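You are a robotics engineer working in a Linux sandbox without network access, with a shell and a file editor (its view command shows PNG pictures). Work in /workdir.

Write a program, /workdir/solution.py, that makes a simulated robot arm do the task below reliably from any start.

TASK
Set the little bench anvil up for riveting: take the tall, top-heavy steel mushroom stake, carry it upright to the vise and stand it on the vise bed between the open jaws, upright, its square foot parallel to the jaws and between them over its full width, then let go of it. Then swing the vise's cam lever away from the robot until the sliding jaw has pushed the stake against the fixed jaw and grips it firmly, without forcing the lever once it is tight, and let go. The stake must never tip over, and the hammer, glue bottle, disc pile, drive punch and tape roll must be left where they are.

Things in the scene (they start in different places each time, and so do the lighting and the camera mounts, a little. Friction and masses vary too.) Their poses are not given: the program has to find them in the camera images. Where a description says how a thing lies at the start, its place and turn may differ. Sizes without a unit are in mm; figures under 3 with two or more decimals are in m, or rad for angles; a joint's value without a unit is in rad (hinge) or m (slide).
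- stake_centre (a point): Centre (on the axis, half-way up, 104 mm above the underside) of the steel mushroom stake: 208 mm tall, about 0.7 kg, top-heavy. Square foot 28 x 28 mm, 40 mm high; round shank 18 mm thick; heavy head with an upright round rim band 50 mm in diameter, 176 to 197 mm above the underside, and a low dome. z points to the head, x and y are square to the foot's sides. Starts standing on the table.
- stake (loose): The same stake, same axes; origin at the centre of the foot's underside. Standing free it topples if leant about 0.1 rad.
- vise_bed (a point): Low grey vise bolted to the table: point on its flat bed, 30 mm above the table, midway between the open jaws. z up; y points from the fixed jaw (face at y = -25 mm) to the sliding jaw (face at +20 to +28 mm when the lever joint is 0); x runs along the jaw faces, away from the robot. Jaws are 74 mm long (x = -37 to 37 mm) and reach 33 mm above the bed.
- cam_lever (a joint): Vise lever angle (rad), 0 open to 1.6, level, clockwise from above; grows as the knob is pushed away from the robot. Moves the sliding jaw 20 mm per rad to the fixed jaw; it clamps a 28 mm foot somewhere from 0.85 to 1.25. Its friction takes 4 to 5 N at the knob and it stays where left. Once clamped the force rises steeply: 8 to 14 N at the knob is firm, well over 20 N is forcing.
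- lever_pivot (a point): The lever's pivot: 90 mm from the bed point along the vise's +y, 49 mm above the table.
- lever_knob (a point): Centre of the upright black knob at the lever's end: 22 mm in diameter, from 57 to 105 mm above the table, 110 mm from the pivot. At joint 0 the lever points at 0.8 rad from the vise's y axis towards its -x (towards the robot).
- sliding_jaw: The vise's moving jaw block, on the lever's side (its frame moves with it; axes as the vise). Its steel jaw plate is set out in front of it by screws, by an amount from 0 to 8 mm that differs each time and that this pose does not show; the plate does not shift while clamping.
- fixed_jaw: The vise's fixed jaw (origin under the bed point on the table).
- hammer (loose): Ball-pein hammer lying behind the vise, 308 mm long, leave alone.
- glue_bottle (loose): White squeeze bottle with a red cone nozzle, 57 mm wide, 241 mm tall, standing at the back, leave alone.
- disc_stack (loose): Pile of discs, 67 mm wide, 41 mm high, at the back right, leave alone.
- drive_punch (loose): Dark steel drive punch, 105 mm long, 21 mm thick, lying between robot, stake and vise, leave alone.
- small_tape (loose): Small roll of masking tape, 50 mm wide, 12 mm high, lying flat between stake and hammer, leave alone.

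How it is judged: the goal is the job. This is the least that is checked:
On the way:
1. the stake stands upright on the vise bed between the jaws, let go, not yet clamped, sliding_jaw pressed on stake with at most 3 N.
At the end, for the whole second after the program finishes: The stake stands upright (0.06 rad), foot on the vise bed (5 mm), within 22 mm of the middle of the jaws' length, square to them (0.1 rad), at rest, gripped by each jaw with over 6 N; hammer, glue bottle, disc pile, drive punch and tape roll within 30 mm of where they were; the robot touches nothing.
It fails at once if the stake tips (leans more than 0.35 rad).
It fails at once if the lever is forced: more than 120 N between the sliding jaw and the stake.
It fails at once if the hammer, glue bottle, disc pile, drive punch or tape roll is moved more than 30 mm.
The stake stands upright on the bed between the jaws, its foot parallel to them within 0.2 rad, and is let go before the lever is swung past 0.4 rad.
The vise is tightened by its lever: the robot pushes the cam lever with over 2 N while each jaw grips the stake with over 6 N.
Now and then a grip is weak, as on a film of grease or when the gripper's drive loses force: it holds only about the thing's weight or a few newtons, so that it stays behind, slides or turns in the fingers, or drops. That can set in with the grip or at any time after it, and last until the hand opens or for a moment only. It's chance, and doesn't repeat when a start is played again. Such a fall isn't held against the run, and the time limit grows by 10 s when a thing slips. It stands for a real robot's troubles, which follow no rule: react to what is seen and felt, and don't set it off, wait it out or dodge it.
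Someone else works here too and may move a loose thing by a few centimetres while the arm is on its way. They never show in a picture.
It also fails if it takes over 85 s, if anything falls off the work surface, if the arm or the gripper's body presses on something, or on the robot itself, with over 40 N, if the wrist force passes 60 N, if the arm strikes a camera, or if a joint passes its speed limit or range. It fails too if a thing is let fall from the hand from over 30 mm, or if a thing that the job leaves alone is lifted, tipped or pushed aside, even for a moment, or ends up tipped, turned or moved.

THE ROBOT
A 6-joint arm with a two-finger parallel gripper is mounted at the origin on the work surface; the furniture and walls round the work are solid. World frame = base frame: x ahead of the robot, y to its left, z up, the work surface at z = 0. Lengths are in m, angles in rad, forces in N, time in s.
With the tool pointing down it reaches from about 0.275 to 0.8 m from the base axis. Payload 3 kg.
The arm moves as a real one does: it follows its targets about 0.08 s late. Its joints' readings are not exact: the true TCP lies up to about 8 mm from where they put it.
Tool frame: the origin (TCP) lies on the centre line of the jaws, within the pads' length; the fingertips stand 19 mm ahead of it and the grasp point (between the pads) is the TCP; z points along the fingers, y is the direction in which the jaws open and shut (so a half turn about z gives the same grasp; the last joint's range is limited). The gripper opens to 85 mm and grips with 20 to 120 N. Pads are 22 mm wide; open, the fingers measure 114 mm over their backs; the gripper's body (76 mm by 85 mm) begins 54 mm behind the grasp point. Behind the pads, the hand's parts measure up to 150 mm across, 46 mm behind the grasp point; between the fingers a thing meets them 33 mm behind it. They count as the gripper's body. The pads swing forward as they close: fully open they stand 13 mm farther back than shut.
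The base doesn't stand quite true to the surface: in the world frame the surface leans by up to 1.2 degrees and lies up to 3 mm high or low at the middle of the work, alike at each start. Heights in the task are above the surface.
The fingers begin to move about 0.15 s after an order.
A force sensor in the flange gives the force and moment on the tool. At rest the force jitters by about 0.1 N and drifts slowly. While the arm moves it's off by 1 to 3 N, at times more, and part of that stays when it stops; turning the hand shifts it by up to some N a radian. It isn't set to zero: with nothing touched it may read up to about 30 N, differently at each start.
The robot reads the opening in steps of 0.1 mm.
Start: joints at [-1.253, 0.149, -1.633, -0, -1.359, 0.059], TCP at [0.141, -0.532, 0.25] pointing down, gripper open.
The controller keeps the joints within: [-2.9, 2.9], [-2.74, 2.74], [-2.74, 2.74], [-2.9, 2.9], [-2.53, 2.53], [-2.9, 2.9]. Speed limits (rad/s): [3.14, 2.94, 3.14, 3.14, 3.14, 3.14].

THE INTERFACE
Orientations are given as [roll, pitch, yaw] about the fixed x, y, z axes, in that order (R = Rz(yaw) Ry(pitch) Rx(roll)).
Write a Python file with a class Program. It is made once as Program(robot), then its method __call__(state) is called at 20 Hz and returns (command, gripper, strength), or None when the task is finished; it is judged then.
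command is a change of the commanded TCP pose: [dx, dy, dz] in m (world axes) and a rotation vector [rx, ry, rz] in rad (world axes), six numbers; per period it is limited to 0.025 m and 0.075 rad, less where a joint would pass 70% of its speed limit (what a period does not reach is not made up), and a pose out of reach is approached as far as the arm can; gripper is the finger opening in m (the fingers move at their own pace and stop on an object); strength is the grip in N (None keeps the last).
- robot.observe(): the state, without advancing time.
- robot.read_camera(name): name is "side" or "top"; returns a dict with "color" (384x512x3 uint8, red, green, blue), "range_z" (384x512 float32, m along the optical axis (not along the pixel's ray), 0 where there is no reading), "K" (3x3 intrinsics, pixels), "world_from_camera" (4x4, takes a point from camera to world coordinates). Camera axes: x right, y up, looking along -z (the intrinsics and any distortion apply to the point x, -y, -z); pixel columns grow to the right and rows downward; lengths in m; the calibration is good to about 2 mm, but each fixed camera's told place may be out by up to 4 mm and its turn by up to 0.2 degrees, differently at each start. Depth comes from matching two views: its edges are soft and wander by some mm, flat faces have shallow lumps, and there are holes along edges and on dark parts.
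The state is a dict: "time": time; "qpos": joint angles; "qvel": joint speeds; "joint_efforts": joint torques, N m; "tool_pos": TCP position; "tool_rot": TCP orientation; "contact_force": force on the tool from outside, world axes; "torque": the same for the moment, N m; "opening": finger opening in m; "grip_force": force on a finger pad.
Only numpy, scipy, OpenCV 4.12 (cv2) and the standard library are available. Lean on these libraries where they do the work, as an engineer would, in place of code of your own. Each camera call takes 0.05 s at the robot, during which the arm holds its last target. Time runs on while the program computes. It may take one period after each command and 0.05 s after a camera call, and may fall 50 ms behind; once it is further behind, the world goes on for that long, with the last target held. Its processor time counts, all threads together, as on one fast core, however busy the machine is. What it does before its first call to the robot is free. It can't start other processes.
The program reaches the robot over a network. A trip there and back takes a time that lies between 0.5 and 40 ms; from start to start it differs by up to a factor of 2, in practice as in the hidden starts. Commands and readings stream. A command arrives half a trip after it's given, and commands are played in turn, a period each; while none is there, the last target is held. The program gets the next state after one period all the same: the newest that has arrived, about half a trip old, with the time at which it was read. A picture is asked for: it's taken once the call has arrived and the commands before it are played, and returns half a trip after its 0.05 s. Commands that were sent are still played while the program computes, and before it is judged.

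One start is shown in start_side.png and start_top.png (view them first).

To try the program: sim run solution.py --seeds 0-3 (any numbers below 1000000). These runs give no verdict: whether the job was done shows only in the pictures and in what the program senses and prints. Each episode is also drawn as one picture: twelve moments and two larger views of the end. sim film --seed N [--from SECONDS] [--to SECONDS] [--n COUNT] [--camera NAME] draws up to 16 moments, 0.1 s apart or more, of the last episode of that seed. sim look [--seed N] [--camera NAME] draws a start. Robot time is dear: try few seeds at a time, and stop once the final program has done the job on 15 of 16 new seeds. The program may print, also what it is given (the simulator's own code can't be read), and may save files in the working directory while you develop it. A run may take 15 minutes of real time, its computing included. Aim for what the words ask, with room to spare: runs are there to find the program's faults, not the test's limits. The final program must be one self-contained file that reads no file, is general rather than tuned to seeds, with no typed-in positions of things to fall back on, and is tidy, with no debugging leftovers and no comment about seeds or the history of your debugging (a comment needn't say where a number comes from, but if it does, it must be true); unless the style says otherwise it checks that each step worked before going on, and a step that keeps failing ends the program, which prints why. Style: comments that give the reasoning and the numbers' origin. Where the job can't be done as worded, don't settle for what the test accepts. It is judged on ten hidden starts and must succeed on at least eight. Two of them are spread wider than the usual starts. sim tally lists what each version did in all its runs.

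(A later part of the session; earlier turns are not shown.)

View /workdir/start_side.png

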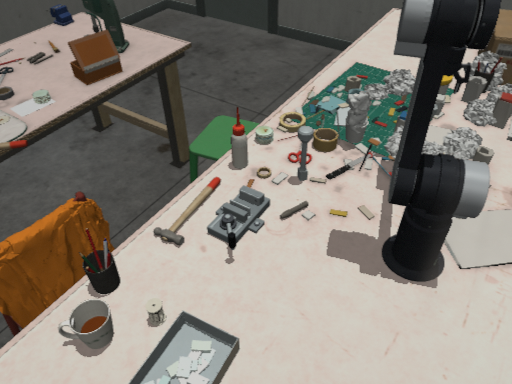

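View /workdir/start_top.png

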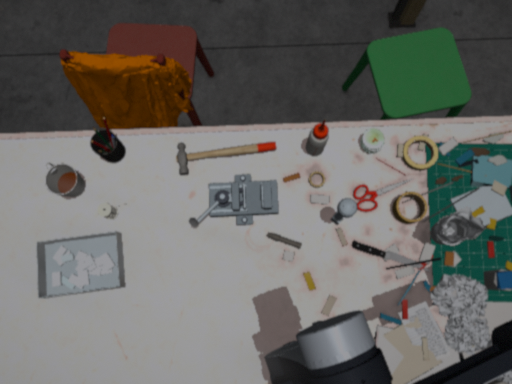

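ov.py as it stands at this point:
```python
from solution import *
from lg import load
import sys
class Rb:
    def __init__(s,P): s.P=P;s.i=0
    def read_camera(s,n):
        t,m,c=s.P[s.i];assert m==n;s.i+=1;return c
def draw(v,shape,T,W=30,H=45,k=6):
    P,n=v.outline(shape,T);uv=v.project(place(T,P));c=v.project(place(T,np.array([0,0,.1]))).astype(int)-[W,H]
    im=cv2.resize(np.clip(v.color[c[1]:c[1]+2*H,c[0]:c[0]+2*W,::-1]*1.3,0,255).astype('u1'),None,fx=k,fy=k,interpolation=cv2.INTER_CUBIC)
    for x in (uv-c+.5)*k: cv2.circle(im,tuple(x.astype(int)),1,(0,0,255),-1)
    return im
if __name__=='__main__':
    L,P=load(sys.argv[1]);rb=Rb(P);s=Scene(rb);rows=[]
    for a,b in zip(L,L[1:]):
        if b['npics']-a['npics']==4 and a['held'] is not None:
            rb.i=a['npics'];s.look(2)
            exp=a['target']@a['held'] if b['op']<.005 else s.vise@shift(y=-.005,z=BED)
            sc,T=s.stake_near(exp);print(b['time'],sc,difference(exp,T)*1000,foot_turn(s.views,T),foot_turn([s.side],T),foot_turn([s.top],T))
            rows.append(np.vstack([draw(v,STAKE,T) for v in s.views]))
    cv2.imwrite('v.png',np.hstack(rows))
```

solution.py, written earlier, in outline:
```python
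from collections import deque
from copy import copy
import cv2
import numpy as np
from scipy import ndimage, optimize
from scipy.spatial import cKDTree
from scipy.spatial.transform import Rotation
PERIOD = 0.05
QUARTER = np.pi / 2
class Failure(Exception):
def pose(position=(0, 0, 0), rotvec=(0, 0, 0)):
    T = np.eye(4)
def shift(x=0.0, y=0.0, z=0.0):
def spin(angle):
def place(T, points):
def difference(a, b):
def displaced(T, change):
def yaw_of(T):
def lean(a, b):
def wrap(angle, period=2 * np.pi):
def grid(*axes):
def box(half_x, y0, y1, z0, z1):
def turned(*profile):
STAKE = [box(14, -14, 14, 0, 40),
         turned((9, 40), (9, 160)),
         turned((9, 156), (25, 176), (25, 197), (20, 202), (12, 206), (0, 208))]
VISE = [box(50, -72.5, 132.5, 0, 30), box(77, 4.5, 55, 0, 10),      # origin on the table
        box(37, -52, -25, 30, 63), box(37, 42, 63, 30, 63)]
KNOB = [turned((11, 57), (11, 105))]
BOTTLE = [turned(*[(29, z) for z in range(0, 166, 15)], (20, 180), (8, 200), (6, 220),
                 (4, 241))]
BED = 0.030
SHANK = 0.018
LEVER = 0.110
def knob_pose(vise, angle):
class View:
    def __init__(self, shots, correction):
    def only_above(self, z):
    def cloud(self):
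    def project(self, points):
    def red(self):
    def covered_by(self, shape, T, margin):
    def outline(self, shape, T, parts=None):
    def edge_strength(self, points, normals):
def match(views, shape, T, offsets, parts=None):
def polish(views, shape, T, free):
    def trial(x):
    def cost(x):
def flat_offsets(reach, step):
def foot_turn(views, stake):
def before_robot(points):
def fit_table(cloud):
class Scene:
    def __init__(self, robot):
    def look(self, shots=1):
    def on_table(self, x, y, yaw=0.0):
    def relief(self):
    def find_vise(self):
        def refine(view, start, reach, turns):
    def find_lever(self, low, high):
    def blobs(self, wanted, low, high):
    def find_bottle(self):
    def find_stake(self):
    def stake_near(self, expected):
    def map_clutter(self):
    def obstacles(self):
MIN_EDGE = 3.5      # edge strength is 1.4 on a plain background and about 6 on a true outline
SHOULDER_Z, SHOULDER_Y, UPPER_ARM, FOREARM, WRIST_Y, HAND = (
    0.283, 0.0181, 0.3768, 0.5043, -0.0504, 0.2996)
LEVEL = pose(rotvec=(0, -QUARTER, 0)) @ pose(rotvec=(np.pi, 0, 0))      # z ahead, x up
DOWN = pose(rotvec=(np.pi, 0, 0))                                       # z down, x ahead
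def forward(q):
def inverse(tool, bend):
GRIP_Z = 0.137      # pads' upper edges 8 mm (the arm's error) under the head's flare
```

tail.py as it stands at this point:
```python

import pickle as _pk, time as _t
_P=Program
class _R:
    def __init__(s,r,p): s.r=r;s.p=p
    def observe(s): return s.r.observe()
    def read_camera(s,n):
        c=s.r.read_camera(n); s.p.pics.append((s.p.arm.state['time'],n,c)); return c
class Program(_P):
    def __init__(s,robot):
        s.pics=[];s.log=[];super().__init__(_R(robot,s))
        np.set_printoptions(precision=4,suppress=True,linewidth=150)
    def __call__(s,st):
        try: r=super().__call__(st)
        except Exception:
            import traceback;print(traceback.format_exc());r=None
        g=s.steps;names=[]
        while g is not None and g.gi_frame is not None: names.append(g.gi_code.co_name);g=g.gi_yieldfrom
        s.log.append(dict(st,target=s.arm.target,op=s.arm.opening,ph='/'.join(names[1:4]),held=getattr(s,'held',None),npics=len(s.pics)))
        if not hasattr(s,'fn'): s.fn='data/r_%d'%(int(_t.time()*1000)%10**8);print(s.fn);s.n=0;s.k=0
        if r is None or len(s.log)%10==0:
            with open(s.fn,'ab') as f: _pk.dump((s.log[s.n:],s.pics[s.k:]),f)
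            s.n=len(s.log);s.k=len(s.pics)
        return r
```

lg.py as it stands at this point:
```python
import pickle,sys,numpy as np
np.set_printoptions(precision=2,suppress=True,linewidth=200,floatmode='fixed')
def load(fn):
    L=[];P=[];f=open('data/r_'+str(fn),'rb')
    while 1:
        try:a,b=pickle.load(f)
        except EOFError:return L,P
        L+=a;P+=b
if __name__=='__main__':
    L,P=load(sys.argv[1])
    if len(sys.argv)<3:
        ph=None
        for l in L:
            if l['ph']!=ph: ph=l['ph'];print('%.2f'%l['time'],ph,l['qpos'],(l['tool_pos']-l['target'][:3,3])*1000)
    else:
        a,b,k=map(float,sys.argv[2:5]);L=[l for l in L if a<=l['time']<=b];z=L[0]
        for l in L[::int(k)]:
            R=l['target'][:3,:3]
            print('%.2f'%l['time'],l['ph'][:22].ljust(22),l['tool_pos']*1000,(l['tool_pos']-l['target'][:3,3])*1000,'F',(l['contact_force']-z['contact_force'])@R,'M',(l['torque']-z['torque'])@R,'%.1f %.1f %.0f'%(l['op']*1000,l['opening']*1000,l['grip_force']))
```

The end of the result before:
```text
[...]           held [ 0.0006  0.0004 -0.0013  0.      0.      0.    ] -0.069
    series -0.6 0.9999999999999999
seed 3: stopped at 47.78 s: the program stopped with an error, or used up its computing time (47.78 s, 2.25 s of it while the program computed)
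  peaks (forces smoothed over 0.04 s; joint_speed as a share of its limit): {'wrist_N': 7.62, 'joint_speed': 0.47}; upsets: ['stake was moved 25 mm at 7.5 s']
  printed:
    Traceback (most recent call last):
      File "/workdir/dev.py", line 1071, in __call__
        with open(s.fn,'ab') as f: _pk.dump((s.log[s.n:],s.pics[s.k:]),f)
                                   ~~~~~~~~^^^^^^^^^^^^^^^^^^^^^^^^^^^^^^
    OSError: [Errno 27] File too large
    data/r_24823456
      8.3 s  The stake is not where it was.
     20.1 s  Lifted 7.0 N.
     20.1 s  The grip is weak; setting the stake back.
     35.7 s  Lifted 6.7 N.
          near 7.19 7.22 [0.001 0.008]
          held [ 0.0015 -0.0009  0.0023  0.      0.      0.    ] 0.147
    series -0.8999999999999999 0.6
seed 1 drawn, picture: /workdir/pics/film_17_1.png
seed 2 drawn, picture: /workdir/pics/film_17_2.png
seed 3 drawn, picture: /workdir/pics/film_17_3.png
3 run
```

```bash
cd /workdir; wc -l solution.py; ls -la data | tail -5; python3 - <<'E'
s=open('tail.py').read()
s=s.replace("with open(s.fn,'ab') as f","with open(s.fn+'_%05d'%len(s.log),'wb') as f").replace("s.fn='data/r_%d'%(int(_t.time()*1000)%10**8);","s.fn='data/r_%d'%(int(_t.time()*1000)%10**8);import os;os.makedirs(s.fn);s.fn+='/';").replace("len(s.log)%10==0","len(s.log)%100==0")
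open('tail.py','w').write(s)
s=open('lg.py').read()
a=s.index('def load');b=s.index("if __name")
s=s[:a]+'''def load(fn):
    import glob
    L=[];P=[]
    for n in sorted(glob.glob('data/r_%s/*'%fn)) or ['data/r_%s'%fn]:
        f=open(n,'rb')
        while 1:
            try:a,b=pickle.load(f)
            except Exception:break
            L+=a;P+=b
    return L,P
'''+s[b:]
open('lg.py','w').write(s)
E
python3 lg.py 24823456 17.3 24 2 | cut -c1-170;  python3 lg.py 24823497 37.5 41 2 | cut -c1-170
```

View /workdir/pics/film_17_1.png

```text
1049 solution.py
-rw-r--r-- 1 agent agent 41960050 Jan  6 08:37 r_24620655
-rw-r--r-- 1 agent agent 67108864 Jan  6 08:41 r_24823432
-rw-r--r-- 1 agent agent 67108864 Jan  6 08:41 r_24823456
-rw-r--r-- 1 agent agent 67108864 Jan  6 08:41 r_24823497
-rw-r--r-- 1 agent agent     2989 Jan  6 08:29 res.pkl
17.34 pick/take/centre_on_sh [534.30 -41.77 140.63] [0.21 0.41 0.52] F [0.00 0.00 0.00] M [0.00 0.00 0.00] 29.2 32.3 0
17.44 pick/take/centre_on_sh [534.31 -41.77 140.63] [0.21 0.41 0.52] F [ 0.19 -0.08 -0.23] M [-0.01  0.01  0.00] 27.6 30.8 0
17.54 pick/take/centre_on_sh [534.30 -41.77 140.63] [0.21 0.41 0.51] F [ 0.01  0.07 -0.10] M [-0.00  0.01  0.00] 26.1 29.3 0
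17.64 pick/take/centre_on_sh [534.30 -41.77 140.63] [0.21 0.41 0.51] F [-0.10 -0.12 -0.02] M [0.00 0.01 0.01] 24.5 27.7 0
17.74 pick/take/centre_on_sh [534.31 -41.77 140.63] [0.21 0.41 0.51] F [-0.20 -0.53 -0.09] M [-0.01  0.00  0.01] 22.9 26.1 0
17.84 pick/take/centre_on_sh [534.30 -41.77 140.63] [0.21 0.41 0.51] F [-0.01  0.09  0.04] M [ 0.00 -0.00  0.00] 21.4 24.5 0
17.94 pick/take/centre_on_sh [534.30 -41.77 140.63] [0.21 0.42 0.51] F [-0.04  0.05 -0.03] M [ 0.01 -0.00 -0.01] 19.8 23.0 0
18.04 pick/take/creep_finger [534.31 -41.77 140.63] [0.21 0.41 0.52] F [-0.01  0.38 -0.45] M [-0.02  0.00 -0.00] 18.3 21.4 0
18.14 pick/take/creep_finger [534.30 -41.77 140.63] [0.21 0.41 0.51] F [-0.12  0.81 -0.20] M [-0.00  0.01  0.00] 17.0 19.8 0
18.24 pick/take/creep_finger [534.31 -41.78 140.64] [0.22 0.40 0.52] F [0.24 1.07 0.17] M [-0.06  0.03  0.02] 15.7 18.3 0
18.34 pick/take/grip         [534.29 -41.75 140.60] [0.20 0.43 0.48] F [-1.12 -0.12 -0.08] M [ 0.14 -0.22  0.08] 0.0 17.3 16
18.44 pick/take/grip         [534.30 -41.76 140.60] [0.20 0.42 0.48] F [-1.44 -0.39 -0.27] M [ 0.14 -0.29  0.10] 0.0 16.6 42
18.54 pick/take/grip         [534.30 -41.75 140.64] [0.20 0.44 0.52] F [ 0.60 -0.67 -0.20] M [0.24 0.08 0.14] 0.0 15.4 88
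18.64 pick/take/grip         [534.30 -41.75 140.64] [0.20 0.44 0.52] F [ 0.16 -0.44  0.02] M [0.17 0.03 0.10] 0.0 17.1 23
18.74 pick/take/grip         [534.30 -41.75 140.63] [0.21 0.44 0.52] F [ 0.13 -0.39  0.08] M [0.15 0.02 0.11] 0.0 17.3 17
18.84 pick/take/move         [534.29 -41.76 140.62] [ 0.21  0.41 -0.11] F [ 0.15 -0.53 -0.03] M [0.14 0.02 0.10] 0.0 17.3 17
18.94 pick/take/move         [534.29 -41.75 140.63] [ 0.22  0.38 -1.87] F [ 0.28 -0.06  0.20] M [0.11 0.02 0.08] 0.0 17.3 17
19.04 pick/take/move         [534.40 -41.92 140.64] [ 0.35  0.15 -4.63] F [-1.56 -1.35  0.32] M [ 0.26 -0.23  0.08] 0.0 17.3 17
19.14 pick/take/move         [535.36 -43.36 143.12] [ 1.34 -1.36 -5.63] F [-2.89 -0.65  0.14] M [ 0.15 -0.30  0.10] 0.0 17.3 17
19.24 pick/take/move         [535.34 -43.67 147.77] [ 1.34 -1.74 -4.84] F [-1.42 -1.07  0.15] M [ 0.19 -0.28  0.11] 0.0 17.3 17
19.34 pick/take/move         [534.93 -43.63 151.54] [ 0.96 -1.79 -4.93] F [-6.52  0.55  0.70] M [-0.05 -1.14 -0.08] 0.0 17.3 18
19.44 pick/take/move         [534.62 -43.46 155.46] [ 0.68 -1.69 -4.50] F [-7.02  0.12  0.03] M [-0.02 -1.21 -0.02] 0.0 17.5 17
19.54 pick/take/move         [534.28 -42.68 159.61] [ 0.37 -0.97 -3.12] F [-7.21  0.30  0.85] M [ 0.02 -1.19  0.02] 0.0 17.5 17
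19.64 pick/take/move         [534.21 -42.50 162.77] [ 0.31 -0.82 -1.73] F [-6.81  0.20  0.43] M [ 0.00 -1.18  0.01] 0.0 17.5 17
19.74 pick/take/move         [534.12 -42.31 164.93] [ 0.22 -0.65 -0.18] F [-6.69 -0.07  0.82] M [ 0.01 -1.18 -0.01] 0.0 17.5 17
19.84 pick/take/wait         [534.06 -42.20 165.85] [ 0.16 -0.53  0.74] F [-6.97 -0.09  0.87] M [ 0.00 -1.18 -0.00] 0.0 17.5 17
19.94 pick/take/wait         [534.03 -42.13 165.87] [ 0.13 -0.47  0.76] F [-7.08 -0.21  0.80] M [ 0.01 -1.21  0.00] 0.0 17.5 17
20.04 pick/take/wait         [534.03 -42.13 165.87] [ 0.13 -0.46  0.76] F [-7.16 -0.13  0.65] M [ 0.01 -1.20  0.00] 0.0 17.5 17
20.14 pick/take/lower_until  [534.02 -42.10 165.87] [ 0.12 -0.43  1.16] F [-7.27 -0.34  0.77] M [ 0.01 -1.21 -0.00] 0.0 17.5 17
20.24 pick/take/lower_until  [534.02 -42.10 165.87] [ 0.11 -0.41  2.34] F [-7.25 -0.48  0.76] M [ 0.01 -1.20  0.00] 0.0 17.5 17
20.34 pick/take/lower_until  [534.02 -42.11 165.87] [ 0.09 -0.37  4.16] F [-6.99 -0.16  0.73] M [ 0.01 -1.20  0.00] 0.0 17.5 17
20.44 pick/take/lower_until  [533.65 -41.85 164.12] [-0.29 -0.07  4.67] F [-6.82 -0.02  0.55] M [ 0.00 -1.16  0.00] 0.0 17.5 17
20.54 pick/take/lower_until  [532.70 -41.17 159.64] [-1.27  0.66  2.65] F [-6.16  0.73  0.78] M [-0.00 -1.19  0.00] 0.0 17.5 17
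20.64 pick/take/lower_until  [532.04 -40.59 155.82] [-1.94  1.29  1.22] F [-6.90 -0.44  0.35] M [ 0.05 -1.24  0.00] 0.0 17.5 17
20.74 pick/take/lower_until  [532.66 -40.83 154.18] [-1.34  1.10  1.65] F [-6.31 -0.16 -0.50] M [ 0.00 -1.18  0.00] 0.0 17.5 17
20.84 pick/take/lower_until  [533.18 -41.10 152.41] [-0.83  0.86  1.39] F [-6.72  0.23  0.33] M [ 0.00 -1.20 -0.01] 0.0 17.5 17
20.94 pick/take/lower_until  [533.33 -41.11 150.95] [-0.68  0.87  0.74] F [-6.53 -0.18  0.84] M [ 0.01 -1.21  0.00] 0.0 17.5 17
21.04 pick/take/lower_until  [533.54 -41.38 150.51] [-0.48  0.60  0.75] F [-5.99 -0.61  0.49] M [ 0.04 -1.07  0.04] 0.0 17.5 17
21.14 pick/take/lower_until  [533.82 -41.89 150.43] [-0.20  0.10  1.36] F [-4.27 -0.63  0.40] M [ 0.07 -0.81  0.07] 0.0 17.5 16
21.24 pick/take/lower_until  [533.98 -42.08 150.31] [-0.05 -0.08  1.60] F [-2.06 -0.85  0.02] M [ 0.07 -0.46  0.09] 0.0 17.5 16
21.34 pick/take/lower_until  [534.12 -42.25 150.15] [ 0.09 -0.25  1.44] F [-0.38 -0.46 -0.10] M [ 0.09 -0.07  0.11] 0.0 17.5 15
21.44 pick/take/lower_until  [534.14 -42.29 150.09] [ 0.11 -0.29  1.38] F [ 0.43 -0.45 -0.22] M [ 0.10 -0.01  0.10] 0.0 17.5 15
21.54 pick/take/let_go       [534.14 -42.30 150.09] [ 0.12 -0.30  1.38] F [ 0.16 -0.67 -0.43] M [ 0.11 -0.00  0.12] 19.0 17.2 22
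21.64 pick/take/let_go       [534.15 -42.30 150.09] [ 0.12 -0.30  1.38] F [ 0.33 -0.63 -0.24] M [ 0.12 -0.01  0.12] 20.5 17.2 22
21.74 pick/take/let_go       [534.15 -42.31 150.10] [ 0.12 -0.31  1.38] F [0.32 0.10 0.41] M [ 0.01 -0.02  0.00] 22.0 18.9 0
21.84 pick/take/let_go       [534.15 -42.31 150.10] [ 0.13 -0.31  1.39] F [ 0.34 -0.04  0.34] M [ 0.00 -0.00 -0.00] 23.6 20.5 0
21.94 pick/take/let_go       [534.16 -42.31 150.10] [ 0.13 -0.31  1.39] F [ 0.58 -0.28  0.46] M [0.00 0.01 0.00] 25.1 22.0 0
22.04 pick/take/let_go       [534.16 -42.31 150.10] [ 0.13 -0.31  1.39] F [0.43 0.12 0.69] M [-0.00  0.01  0.01] 26.6 23.5 0
22.14 pick/take/let_go       [534.15 -42.32 150.09] [ 0.12 -0.31  1.38] F [0.32 0.06 0.30] M [-0.00 -0.00  0.00] 28.1 25.1 0
22.24 pick/take/let_go       [534.15 -42.31 150.10] [ 0.13 -0.31  1.39] F [0.24 0.07 0.50] M [0.00 0.01 0.00] 29.7 26.6 0
22.34 pick/take/let_go       [534.15 -42.32 150.10] [ 0.13 -0.32  1.39] F [ 0.53 -0.12  0.52] M [-0.00 -0.00  0.01] 31.2 28.2 0
22.44 pick/take/let_go       [534.16 -42.33 150.04] [ 0.14 -0.32  1.33] F [ 0.52 -0.00  0.45] M [-0.00  0.01 -0.00] 32.7 29.6 0
22.54 pick/take/let_go       [534.21 -42.43 149.56] [ 0.19 -0.42  0.85] F [ 0.58 -0.04  0.30] M [ 0.00 -0.01  0.00] 85.0 31.1 0
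22.64 pick/take/let_go       [534.22 -42.42 149.56] [ 0.20 -0.42  0.85] F [0.25 0.26 0.44] M [ 0.00  0.00 -0.01] 85.0 32.7 0
22.74 pick/take/let_go       [534.22 -42.42 149.55] [ 0.19 -0.42  0.84] F [0.63 0.26 0.44] M [-0.00  0.01 -0.00] 85.0 39.4 0
22.84 pick/take/let_go       [534.22 -42.43 149.56] [ 0.20 -0.43  0.85] F [0.29 0.16 0.41] M [0.01 0.01 0.00] 85.0 54.1 0
22.94 pick/take/let_go       [534.22 -42.43 149.56] [ 0.20 -0.43  0.85] F [ 0.70 -0.01  0.38] M [0.00 0.01 0.01] 85.0 68.5 0
23.04 pick/take/let_go       [534.23 -42.43 149.57] [ 0.20 -0.43  0.86] F [ 0.27 -0.09  0.32] M [-0.01  0.01  0.00] 85.0 81.9 0
23.14 pick/take/let_go       [534.22 -42.42 149.56] [ 0.20 -0.42  0.85] F [0.55 0.02 0.27] M [0.00 0.02 0.00] 85.0 85.0 0
23.24 pick/grip/wait         [534.22 -42.43 149.57] [ 0.20 -0.43  0.85] F [ 0.27 -0.06  0.43] M [-0.00  0.01  0.01] 85.0 85.0 0
23.34 pick/grip/wait         [534.23 -42.44 149.57] [ 0.20 -0.44  0.85] F [0.43 0.06 0.46] M [-0.00  0.02 -0.00] 85.0 85.0 0
23.44 pick/grip/wait         [534.23 -42.44 149.57] [ 0.20 -0.43  0.86] F [0.62 0.17 0.63] M [0.01 0.01 0.01] 85.0 85.0 0
23.54 pick/move/follow       [534.22 -42.43 149.56] [ 0.45 -0.28  0.88] F [0.40 0.06 0.44] M [ 0.00  0.02 -0.00] 85.0 85.0 0
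23.64 pick/move/follow       [534.22 -42.43 149.56] [2.42 0.93 1.12] F [ 0.35 -0.14  0.57] M [0.01 0.02 0.00] 85.0 85.0 0
23.74 pick/move/follow       [534.09 -44.06 149.57] [6.12 1.63 1.59] F [ 0.22 -0.96  0.89] M [0.03 0.02 0.00] 85.0 85.0 0
23.84 pick/move/follow       [532.09 -47.58 148.58] [9.58 1.43 1.26] F [ 0.60 -0.62  1.36] M [-0.02  0.04  0.01] 85.0 85.0 0
23.94 pick/move/follow       [525.82 -49.51 147.05] [10.09  3.62  0.55] F [ 0.51 -0.78  1.76] M [0.02 0.01 0.00] 85.0 85.0 0
37.52 stand_in_vise/lower_un [417.54 149.73 161.52] [ 0.12 -0.18  1.50] F [0.00 0.00 0.00] M [0.00 0.00 0.00] 0.0 15.4 88
37.62 stand_in_vise/lower_un [417.83 149.58 161.35] [ 0.40 -0.33  1.33] F [12.99  0.40  0.42] M [-0.04  2.30  0.13] 0.0 15.4 88
37.72 stand_in_vise/lower_un [418.04 149.48 161.33] [ 0.61 -0.43  1.30] F [14.10 -0.06  0.62] M [0.02 2.56 0.19] 0.0 15.4 88
37.82 stand_in_vise/lower_un [418.03 149.48 161.32] [ 0.61 -0.43  1.10] F [14.10 -0.29  0.38] M [0.03 2.56 0.19] 0.0 15.4 88
37.92 stand_in_vise/lower_un [418.03 149.48 161.32] [ 0.61 -0.44  0.70] F [14.45 -0.26  0.27] M [0.03 2.56 0.19] 0.0 15.4 88
38.02 stand_in_vise/lower_un [418.04 149.48 161.32] [ 0.61 -0.44  0.30] F [14.35 -0.03  0.30] M [0.02 2.56 0.19] 0.0 15.4 88
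38.12 stand_in_vise/lower_un [418.03 149.47 161.32] [ 0.61 -0.46 -0.10] F [14.53 -0.17  0.20] M [0.03 2.56 0.19] 0.0 15.4 88
38.22 stand_in_vise/lower_un [418.03 149.48 161.32] [ 0.62 -0.46 -0.50] F [14.30 -0.49  0.35] M [0.03 2.56 0.19] 0.0 15.4 88
38.32 stand_in_vise/lower_un [418.03 149.48 161.32] [ 0.62 -0.47 -0.90] F [14.30 -0.57  0.30] M [0.03 2.56 0.19] 0.0 15.4 88
38.42 stand_in_vise/lower_un [418.05 149.47 161.33] [ 0.64 -0.48 -1.29] F [14.20  0.48  0.38] M [-0.08  2.54  0.09] 0.0 15.4 88
38.52 stand_in_vise/lower_un [418.05 149.46 161.33] [ 0.64 -0.50 -1.69] F [14.20  0.92  0.35] M [-0.13  2.53  0.07] 0.0 15.4 88
38.62 stand_in_vise/lower_un [418.06 149.46 161.33] [ 0.65 -0.51 -2.09] F [14.01  0.86  0.53] M [-0.16  2.52  0.03] 0.0 15.4 88
38.72 stand_in_vise/lower_un [418.11 149.44 161.41] [ 0.71 -0.53 -2.42] F [ 5.47 -0.13  0.51] M [0.01 0.96 0.08] 0.0 15.4 88
38.82 stand_in_vise/lower_un [418.33 149.34 161.89] [ 0.92 -0.63 -1.53] F [-2.57 -0.10 -0.02] M [ 0.02 -0.47  0.00] 0.0 15.4 88
38.92 stand_in_vise/lower_un [418.60 149.20 162.69] [ 1.19 -0.76 -0.33] F [-3.01 -0.26  0.02] M [ 0.01 -0.44 -0.02] 0.0 15.4 88
39.02 stand_in_vise/lower_un [418.73 149.13 163.04] [ 1.32 -0.82  0.42] F [-2.98 -0.23  0.04] M [ 0.02 -0.45 -0.02] 0.0 15.4 88
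39.12 stand_in_vise/lower_un [418.74 149.13 163.09] [ 1.33 -0.82  0.87] F [-2.71 -0.12  0.07] M [ 0.02 -0.45 -0.02] 0.0 15.4 88
39.22 stand_in_vise/lower_un [418.51 149.25 163.00] [ 1.09 -0.69  1.17] F [-2.73 -0.43  0.14] M [ 0.01 -0.43 -0.01] 0.0 15.4 88
39.32 stand_in_vise/let_go/c [417.99 149.51 162.80] [ 0.58 -0.43  1.18] F [-3.19 -0.12  0.01] M [ 0.03 -0.46 -0.00] 16.1 15.4 88
39.42 stand_in_vise/let_go/c [417.92 149.54 162.78] [ 0.51 -0.40  1.16] F [-2.88 -0.25 -0.08] M [ 0.00 -0.45 -0.00] 17.7 15.4 88
39.52 stand_in_vise/let_go/c [417.87 149.57 162.77] [ 0.46 -0.37  1.15] F [-2.80 -0.17 -0.18] M [ 0.02 -0.44 -0.02] 19.2 16.4 51
39.62 stand_in_vise/let_go/c [417.82 149.59 162.75] [ 0.41 -0.35  1.13] F [-2.91  0.15 -0.04] M [ 0.02 -0.44 -0.01] 20.7 17.7 7
39.72 stand_in_vise/let_go/c [417.85 149.57 162.85] [ 0.44 -0.36  1.23] F [ 3.86  1.76 -0.20] M [-0.41  0.70 -0.01] 22.2 19.2 1
39.82 stand_in_vise/let_go/c [417.86 149.57 162.84] [ 0.44 -0.36  1.22] F [3.06 2.53 1.20] M [-0.49  0.65 -0.01] 23.8 20.7 1
39.92 stand_in_vise/let_go/c [417.83 149.58 162.86] [ 0.41 -0.36  1.24] F [ 4.03 -0.06  0.29] M [-0.10  0.75 -0.01] 25.3 22.3 0
40.02 stand_in_vise/let_go/c [417.82 149.59 162.86] [ 0.40 -0.35  1.24] F [ 3.73 -0.52 -0.23] M [ 0.02  0.78 -0.01] 26.8 23.7 0
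40.12 stand_in_vise/let_go/c [417.82 149.59 162.86] [ 0.41 -0.35  1.24] F [ 4.15 -0.54 -0.19] M [ 0.02  0.79 -0.01] 28.3 25.2 0
40.22 stand_in_vise/let_go/c [417.82 149.59 162.86] [ 0.40 -0.35  1.24] F [ 4.06 -0.43 -0.19] M [ 0.01  0.78 -0.01] 29.9 26.8 0
40.32 stand_in_vise/let_go/c [417.81 149.60 162.85] [ 0.39 -0.34  1.23] F [ 4.24 -0.60 -0.33] M [ 0.02  0.79 -0.02] 31.4 28.3 0
40.42 stand_in_vise/let_go/g [417.81 149.60 162.85] [ 0.40 -0.34  1.23] F [ 4.13 -0.66 -0.21] M [ 0.00  0.79 -0.02] 85.0 29.9 0
40.52 stand_in_vise/let_go/g [417.69 149.65 162.49] [ 0.28 -0.28  0.86] F [ 3.79 -0.42 -0.04] M [ 0.01  0.78 -0.01] 85.0 31.4 0
40.62 stand_in_vise/let_go/g [417.61 149.70 162.26] [ 0.19 -0.24  0.64] F [ 4.20 -0.08 -0.04] M [ 0.02  0.78 -0.01] 85.0 44.6 0
40.72 stand_in_vise/let_go/g [417.60 149.70 162.21] [ 0.18 -0.23  0.59] F [4.30 0.10 0.17] M [ 0.01  0.78 -0.01] 85.0 59.4 0
40.82 stand_in_vise/let_go/g [417.59 149.71 162.21] [ 0.18 -0.23  0.59] F [ 4.38 -0.07 -0.08] M [ 0.01  0.78 -0.02] 85.0 73.6 0
40.92 stand_in_vise/let_go/g [417.23 149.87 162.07] [-0.19 -0.07  0.45] F [4.19 0.11 0.18] M [ 0.02  0.79 -0.00] 85.0 84.7 0
```

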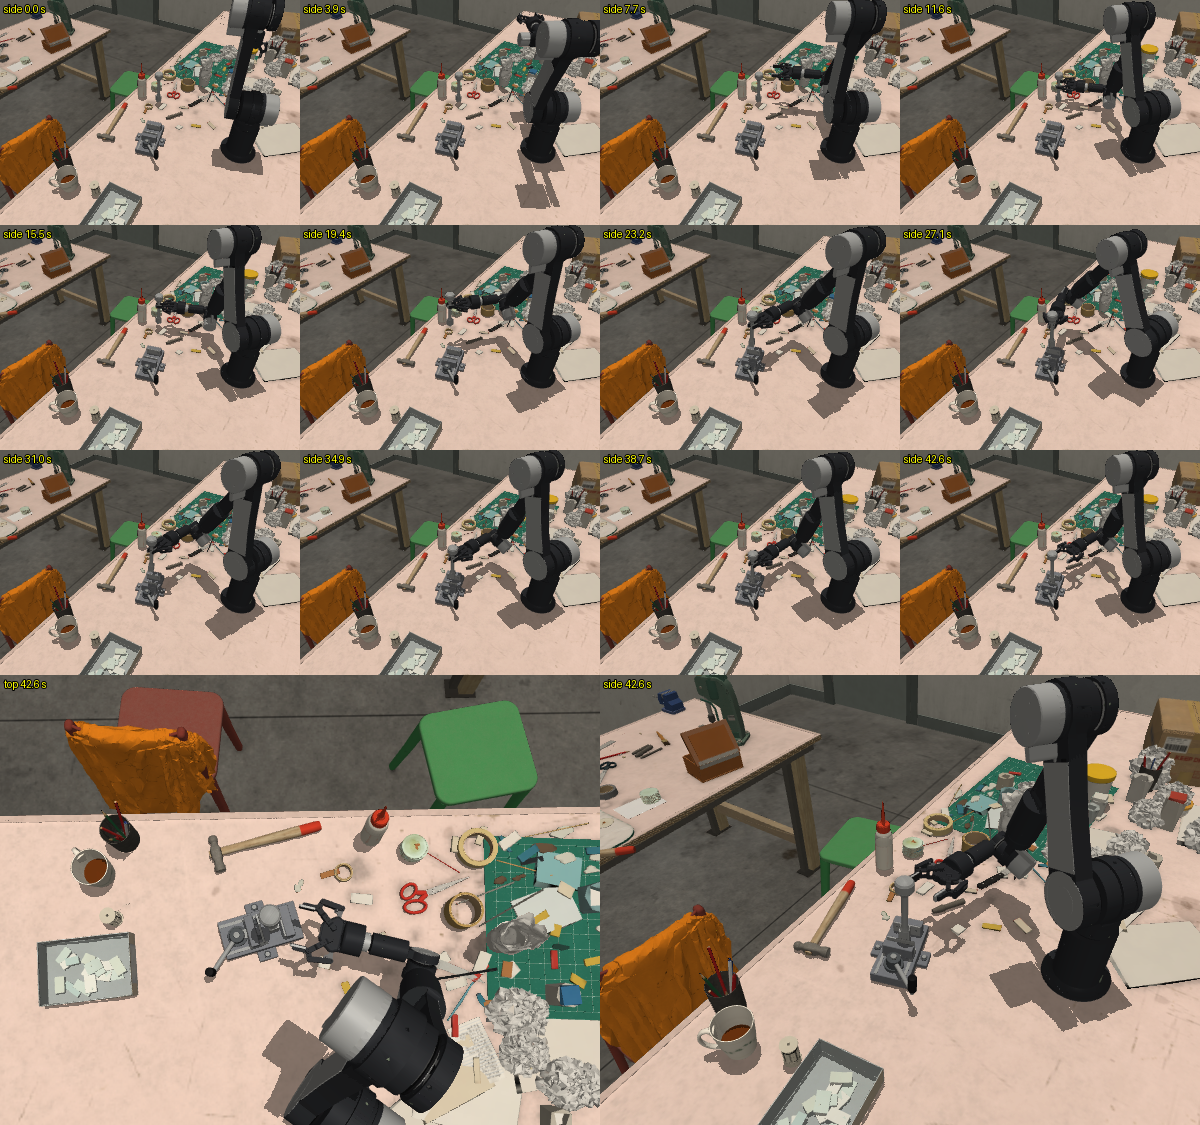

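```bash
cd /workdir; grep -n "^class \|^def " solution.py | tr '\n' ' '; cat > ser.py <<'E'
from ov import *
import pickle
np.set_printoptions(precision=2,suppress=True,linewidth=200)
D=[];ims=[]
for fn in sys.argv[1:]:
    L,P=load(fn);rb=Rb(P);s=Scene(rb);out=[];tab=[]
    for a,b in zip(L,L[1:]):
        k=b['npics']-a['npics']
        if k and a['npics']+k<=len(P) and a['time']>1:
            rb.i=a['npics'];s.look(k//2)
            tool=pose(b['tool_pos'],Rotation.from_euler('xyz',b['tool_rot']).as_rotvec())
            if a['held'] is not None and a['op']<.005:
                T=s.stake_near(tool@a['held']);out.append((s.side,T))
            elif a['held'] is not None and 'stand' in a['ph']:
                T=s.stake_near(s.vise@shift(y=-.004,z=BED));ims.append(np.vstack([draw(v,STAKE,T) for v in s.views]))
                ims.append(np.vstack([draw(v,STAKE,s.vise@shift(y=-.004,z=BED)) for v in s.views]))
            else:
                T=s.find_stake();tab.append((s.views,T));print('table',a['time'],T[:2,3]*1000,yaw_of(T)%QUARTER)
    D.append((out,tab))
    print(np.array([wrap(yaw_of(T)-np.arctan2(*(T[:2,3]-v.eye[:2])[::-1]),QUARTER) for v,T in out]))
    print(np.array([foot_turn([v],T) for v,T in out]))
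    ims.append(np.vstack([np.hstack([draw(v,STAKE,T@shift(z=0),14,45,6)[270:] for v,T in out[i:i+4]]+[np.zeros((270,168*(4-len(out[i:i+4])),3),'u1')]) for i in (0,4,8,12)]))
pickle.dump(D,open('data/ser.pkl','wb'));cv2.imwrite('v.png',np.hstack(ims))
E
python3 ser.py 24823497 24823432 24823456 | grep -v near
```

View /workdir/v.png

```text
24:class Failure(Exception): 30:def pose(position=(0, 0, 0), rotvec=(0, 0, 0)): 37:def shift(x=0.0, y=0.0, z=0.0): 41:def spin(angle): 45:def place(T, points): 49:def difference(a, b): 55:def displaced(T, change): 61:def yaw_of(T): 65:def lean(a, b): 70:def wrap(angle, period=2 * np.pi): 74:def grid(*axes): 80:def box(half_x, y0, y1, z0, z1): 84:def turned(*profile): 107:def knob_pose(vise, angle): 114:class View: 193:def match(views, shape, T, offsets, parts=None): 204:def polish(views, shape, T, free): 226:def flat_offsets(reach, step): 231:def foot_turn(views, stake): 245:def before_robot(points): 251:def fit_table(cloud): 262:class Scene: 425:def forward(q): 433:def inverse(tool, bend): 481:def balls_at(T, balls): 485:def grip_pose(stake, turn): 490:def raised(tool, height): 495:def at_travel_height(tool): 499:def carry_path(start, end): 515:class Planner: 607:class Arm: 717:class Lost(Exception): 721:class Program: table 6.725 [ 545.68 -124.53] 0.8934756227718557
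table 8.2583 [ 545.64 -124.47] 0.8934756227718557
table 9.25 [ 545.77 -124.70] 0.8934756227718557
table 10.225 [ 545.74 -124.63] 0.9032938451556802
[ 0.37 -0.48 -0.39 -0.29 -0.19 -0.09  0.01  0.11  0.21  0.31  0.41  0.51 -0.29 -0.29]
[-0.05  0.18  0.17  0.14  0.15  0.09  0.12  0.10  0.02 -0.02  0.08  0.03  0.12  0.13]
table 6.9917 [ 548.49 -139.34] 1.1389127434514552
table 8.5167 [ 565.30 -148.46] 1.1094577902061653
table 10.6417 [ 565.27 -148.39] 1.12909445821339
table 11.6 [ 565.30 -148.42] 1.12909445821339
table 13.1333 [ 565.36 -148.43] 1.1192761403569498
table 14.125 [ 565.39 -148.48] 1.0996394080975236
table 15.1083 [ 565.45 -147.89] 1.1192761403569498
[ 0.60  0.03  0.09  0.22  0.33  0.44  0.52  0.63  0.71 -0.74 -0.63 -0.53 -0.43]
[-0.05 -0.03  0.44  0.44 -0.48 -0.81 -0.03  0.39 -0.46 -0.49 -0.46  0.31 -0.45]
table 6.7333 [547.60 -66.06] 0.8738605745195164
table 8.2583 [535.14 -45.01] 0.8738605745195164
table 10.3833 [535.16 -45.02] 0.8934979344850674
table 11.2583 [535.04 -45.02] 0.8934979344850674
table 12.8 [535.05 -44.99] 0.8836792750043344
table 13.7833 [535.13 -44.86] 0.8934979344850674
table 14.7583 [534.95 -44.90] 0.8542230524392415
table 26.1417 [536.34 -47.16] 0.9131351286275731
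table 27.025 [536.48 -47.25] 0.9131351286275731
table 28.55 [536.40 -47.23] 0.9033165525060405
table 29.5333 [536.58 -47.40] 0.9033165525060405
table 30.5083 [536.50 -47.17] 0.9131351286275731
[0.34 0.04 0.14 0.24 0.34 0.44 0.54 0.64]
[0.14 0.19 0.17 0.12 0.15 0.19 0.19 0.19]
```

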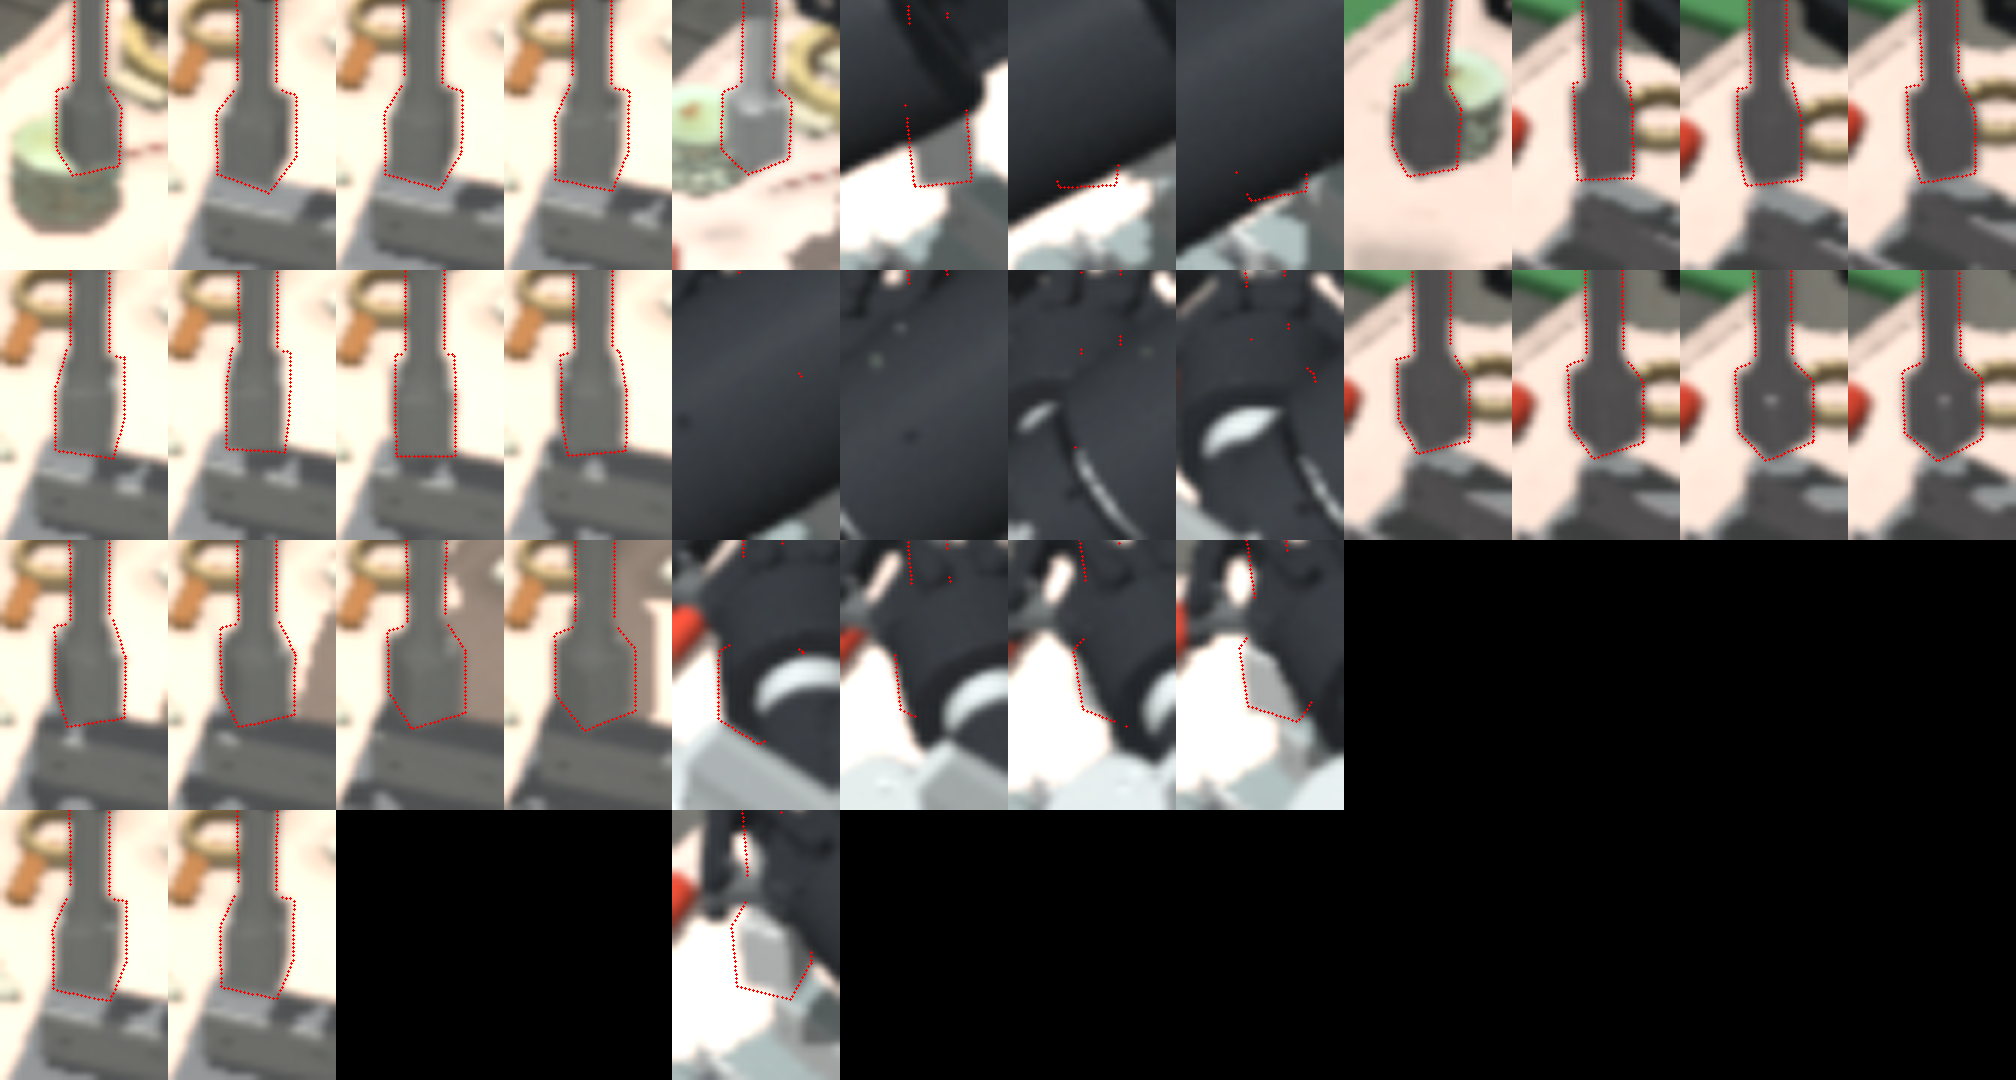

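```bash
cd /workdir; cat > y1.py <<'E'
from solution import *
import pickle,time
np.set_printoptions(precision=2,suppress=True,linewidth=200)
D=pickle.load(open('data/ser.pkl','rb'))
def foot(h=14,bev=1,top=40,cr=12,cz=48,sh=9):
    sq=lambda h,b,z: np.array([[sx*a,sy*c,z] for sx in(-1,1) for sy in(-1,1) for a,c in((h,h-b),(h-b,h))])/1000
    return [np.vstack([sq(h-bev,bev,0),sq(h,bev,bev),sq(h,bev,top-bev),sq(h-bev,bev,top)]),turned((cr,top),(sh,cz)),turned((sh,40),(sh,160)),STAKE[2]]
def curve(v,T,shape,turns,sig=.85,p=1.):
    c=v.project(place(T,np.array([0,0,.025]))).round().astype(int)-14;W=29;S=6
    img=v.color[c[1]:c[1]+W,c[0]:c[0]+W]
    def render(a):
        m=np.zeros((W*S,W*S),np.uint8)
        for part in shape:
            uv=(v.project(place(T@spin(a),part))-c+.5)*S-.5
            cv2.fillConvexPoly(m,cv2.convexHull((uv*16).round().astype(np.int32)),1,shift=4)
        return cv2.GaussianBlur(m.astype('f4'),(0,0),sig*S)
    big=[render(a) for a in turns]
    sm=np.array([b[S//2::S,S//2::S] for b in big])
    ins=sm.min(0)>.85;out=sm.max(0)<.06
    def ext(m):
        m=m.astype('f4');return cv2.GaussianBlur(img*m[...,None],(0,0),1.2)/np.maximum(cv2.GaussianBlur(m,(0,0),1.2),1e-9)[...,None]
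    F,B=ext(ins),ext(out);band=~ins&~out
    cost=[]
    for b in big:
        al=np.array([b[S//2+i::S,S//2+j::S][:W,:W][band] for i in range(-3,3) for j in range(-3,3)])[...,None]
        r=np.linalg.norm(img[band]-B[band]-al*(F-B)[band],axis=-1)
        cost.append(np.log(1+(r/8)**2).mean(1).min() if p else (r**2).mean(1).min())
    return np.array(cost)
turns=np.arange(32)*QUARTER/32-QUARTER/2
def peak(c):
    k=c.argmin();a,b,d=c[k-1],c[k],c[(k+1)%32];return turns[k]+(a-d)/(2*(a-2*b+d))*QUARTER/32
def ev(shape,show=False,**k):
    tot=0;sd=[]
    for out,tab in (D[0],D[2]):
        cs=np.array([curve(v,T,shape,turns,**k) for v,T in out]);tot+=cs.sum(0).min();e=np.array([peak(c) for c in cs]);sd.append(e.std())
        if show: print(e,'%.2f'%peak(cs.sum(0)),'table',np.array([[peak(curve(v,T,shape,turns,**k)) for v in vs] for vs,T in tab[-1:]]))
    return round(tot,2),np.round(sd,3)
if __name__=='__main__':
    P=dict(h=14,bev=1,top=40,cr=12,cz=48,sh=9)
    print(ev(foot(**P),True))
    for sig in(.7,1,1.15):print(sig,ev(foot(**P),sig=sig))
    for it in range(2):
      for k,ds in dict(h=.4,bev=1,top=2,cr=1.5,cz=4,sh=.4).items():
        r=[(ev(foot(**dict(P,**{k:P[k]+d*ds})))[0],P[k]+d*ds) for d in(-1,0,1)];P[k]=min(r)[1];print(k,r)
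    print(P,ev(foot(**P),True))
E
python3 y1.py
```

```text
[-0.04  0.19  0.18  0.16  0.15  0.09 -0.11  0.06  0.02  0.15  0.17  0.12  0.15  0.15] 0.14 table [[-0.    0.05]]
[0.19 0.11 0.2  0.11 0.09 0.32 0.23 0.23] 0.17 table [[-0.35  0.06]]
(np.float32(26.99), array([0.09, 0.07]))
0.7 (np.float32(26.73), array([0.07, 0.08]))
1 (np.float32(29.84), array([0.1 , 0.03]))
1.15 (np.float32(33.71), array([0.1 , 0.03]))
h [(np.float32(24.0), 13.6), (np.float32(26.99), 14.0), (np.float32(31.26), 14.4)]
bev [(np.float32(27.11), 0), (np.float32(24.0), 1), (np.float32(24.43), 2)]
top [(np.float32(24.35), 38), (np.float32(24.0), 40), (np.float32(25.81), 42)]
cr [(np.float32(24.02), 10.5), (np.float32(24.0), 12.0), (np.float32(23.93), 13.5)]
cz [(np.float32(23.99), 44), (np.float32(23.93), 48), (np.float32(24.17), 52)]
sh [(np.float32(23.84), 8.6), (np.float32(23.93), 9.0), (np.float32(24.59), 9.4)]
h [(np.float32(24.0), 13.2), (np.float32(23.84), 13.6), (np.float32(26.95), 14.0)]
bev [(np.float32(27.11), 0), (np.float32(23.84), 1), (np.float32(24.23), 2)]
top [(np.float32(24.16), 38), (np.float32(23.84), 40), (np.float32(25.61), 42)]
cr [(np.float32(23.95), 12.0), (np.float32(23.84), 13.5), (np.float32(24.62), 15.0)]
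cz [(np.float32(23.91), 44), (np.float32(23.84), 48), (np.float32(23.82), 52)]
sh [(np.float32(23.89), 8.2), (np.float32(23.82), 8.6), (np.float32(24.17), 9.0)]
[ 0.01  0.13  0.14  0.12  0.11  0.08 -0.16  0.1   0.06  0.24  0.32  0.24  0.12  0.11] 0.12 table [[0.01 0.13]]
[0.23 0.15 0.19 0.14 0.15 0.19 0.15 0.16] 0.16 table [[-0.39  0.14]]
{'h': 13.6, 'bev': 1, 'top': 40, 'cr': 13.5, 'cz': 52, 'sh': 8.6} (np.float32(23.82), array([0.11, 0.03]))
```

```bash
cd /workdir; cat > y2.py <<'E'
from y1 import *
import solution as S
def curve(v,T,shape,d=.7,pw=.5,sl=.0015,parts=[0],tot=False):
    slack=grid(*[np.linspace(-sl,sl,5)]*2,[0]);out=[]
    for a in turns:
        U=T@spin(a);P,n=v.outline(shape,U,parts);uv=v.project(place(U,P+slack[:,None]))
        o,i=(cv2.remap(v.color,(uv+k*n).astype('f4'),None,cv2.INTER_LINEAR) for k in(d,-d))
        e=(np.linalg.norm(o-i,axis=-1)+2)**pw
        out.append(-e.mean(1).max())
    c=np.array(out);return c/abs(c.mean())
def ev(shape,show=False,sm=1.,**k):
    sd=[];E=[]
    for out,tab in (D[0],D[2]):
        cs=ndimage.gaussian_filter1d(np.array([curve(v,T,shape,**k) for v,T in out]),sm,axis=1,mode='wrap');e=np.array([peak(c) for c in cs]);sd.append(e.std());E.append(e)
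        if show: print('   ',e,'%.2f'%peak(cs.sum(0)),'table',np.array([[peak(ndimage.gaussian_filter1d(curve(v,T,shape,**k),sm,mode='wrap')) for v in vs] for vs,T in tab[-1:]]))
    return np.round(sd,3)
if __name__=='__main__':
  for name,sh in (('box',STAKE),('b1',foot(14,1,40,12,48,9)),('b2',foot(14,2,40,13,50,9)),('b1s',foot(13.6,1,39,13,50,8.6))):
    print(name,ev(sh,True))
    for k in(dict(sm=2),dict(sm=3),dict(d=.4),dict(d=1.1),dict(pw=1),dict(pw=.2),dict(sl=.0007),dict(sl=.0025)):print('  ',k,ev(sh,**k))
E
python3 y2.py
```

```text
    [-0.04  0.18  0.16  0.14  0.15  0.09  0.11  0.1   0.02 -0.02  0.07  0.03  0.12  0.13] 0.10 table [[ 0.01 -0.  ]]
    [0.14 0.19 0.17 0.12 0.16 0.19 0.19 0.18] 0.17 table [[-0.06  0.05]]
box [0.07 0.02]
   {'sm': 2} [0.06 0.02]
   {'sm': 3} [0.06 0.02]
   {'d': 0.4} [0.07 0.03]
   {'d': 1.1} [0.06 0.04]
   {'pw': 1} [0.2  0.03]
   {'pw': 0.2} [0.07 0.02]
   {'sl': 0.0007} [0.08 0.03]
   {'sl': 0.0025} [0.06 0.03]
    [0.02 0.16 0.16 0.14 0.15 0.09 0.11 0.09 0.02 0.01 0.06 0.1  0.13 0.12] 0.10 table [[0.04 0.13]]
    [0.17 0.19 0.17 0.12 0.17 0.19 0.16 0.12] 0.17 table [[-0.05  0.04]]
b1 [0.05 0.03]
   {'sm': 2} [0.04 0.02]
   {'sm': 3} [0.05 0.03]
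   {'d': 0.4} [0.07 0.03]
   {'d': 1.1} [0.05 0.05]
   {'pw': 1} [0.06 0.03]
   {'pw': 0.2} [0.05 0.03]
   {'sl': 0.0007} [0.06 0.03]
   {'sl': 0.0025} [0.05 0.03]
    [0.06 0.16 0.15 0.13 0.15 0.09 0.08 0.07 0.04 0.04 0.21 0.16 0.14 0.13] 0.11 table [[0.01 0.02]]
    [0.19 0.18 0.19 0.1  0.2  0.19 0.14 0.11] 0.16 table [[-0.07  0.1 ]]
b2 [0.05 0.04]
   {'sm': 2} [0.04 0.03]
   {'sm': 3} [0.05 0.04]
   {'d': 0.4} [0.07 0.03]
   {'d': 1.1} [0.04 0.05]
   {'pw': 1} [0.06 0.03]
   {'pw': 0.2} [0.04 0.04]
   {'sl': 0.0007} [0.06 0.04]
   {'sl': 0.0025} [0.04 0.03]
    [0.07 0.13 0.13 0.12 0.12 0.09 0.13 0.11 0.06 0.08 0.15 0.12 0.1  0.1 ] 0.11 table [[-0.01  0.07]]
    [0.21 0.18 0.2  0.1  0.21 0.21 0.19 0.16] 0.18 table [[-0.04  0.12]]
b1s [0.02 0.03]
   {'sm': 2} [0.02 0.03]
   {'sm': 3} [0.03 0.04]
   {'d': 0.4} [0.05 0.03]
   {'d': 1.1} [0.03 0.04]
   {'pw': 1} [0.03 0.03]
   {'pw': 0.2} [0.03 0.04]
   {'sl': 0.0007} [0.03 0.03]
   {'sl': 0.0025} [0.03 0.03]
```

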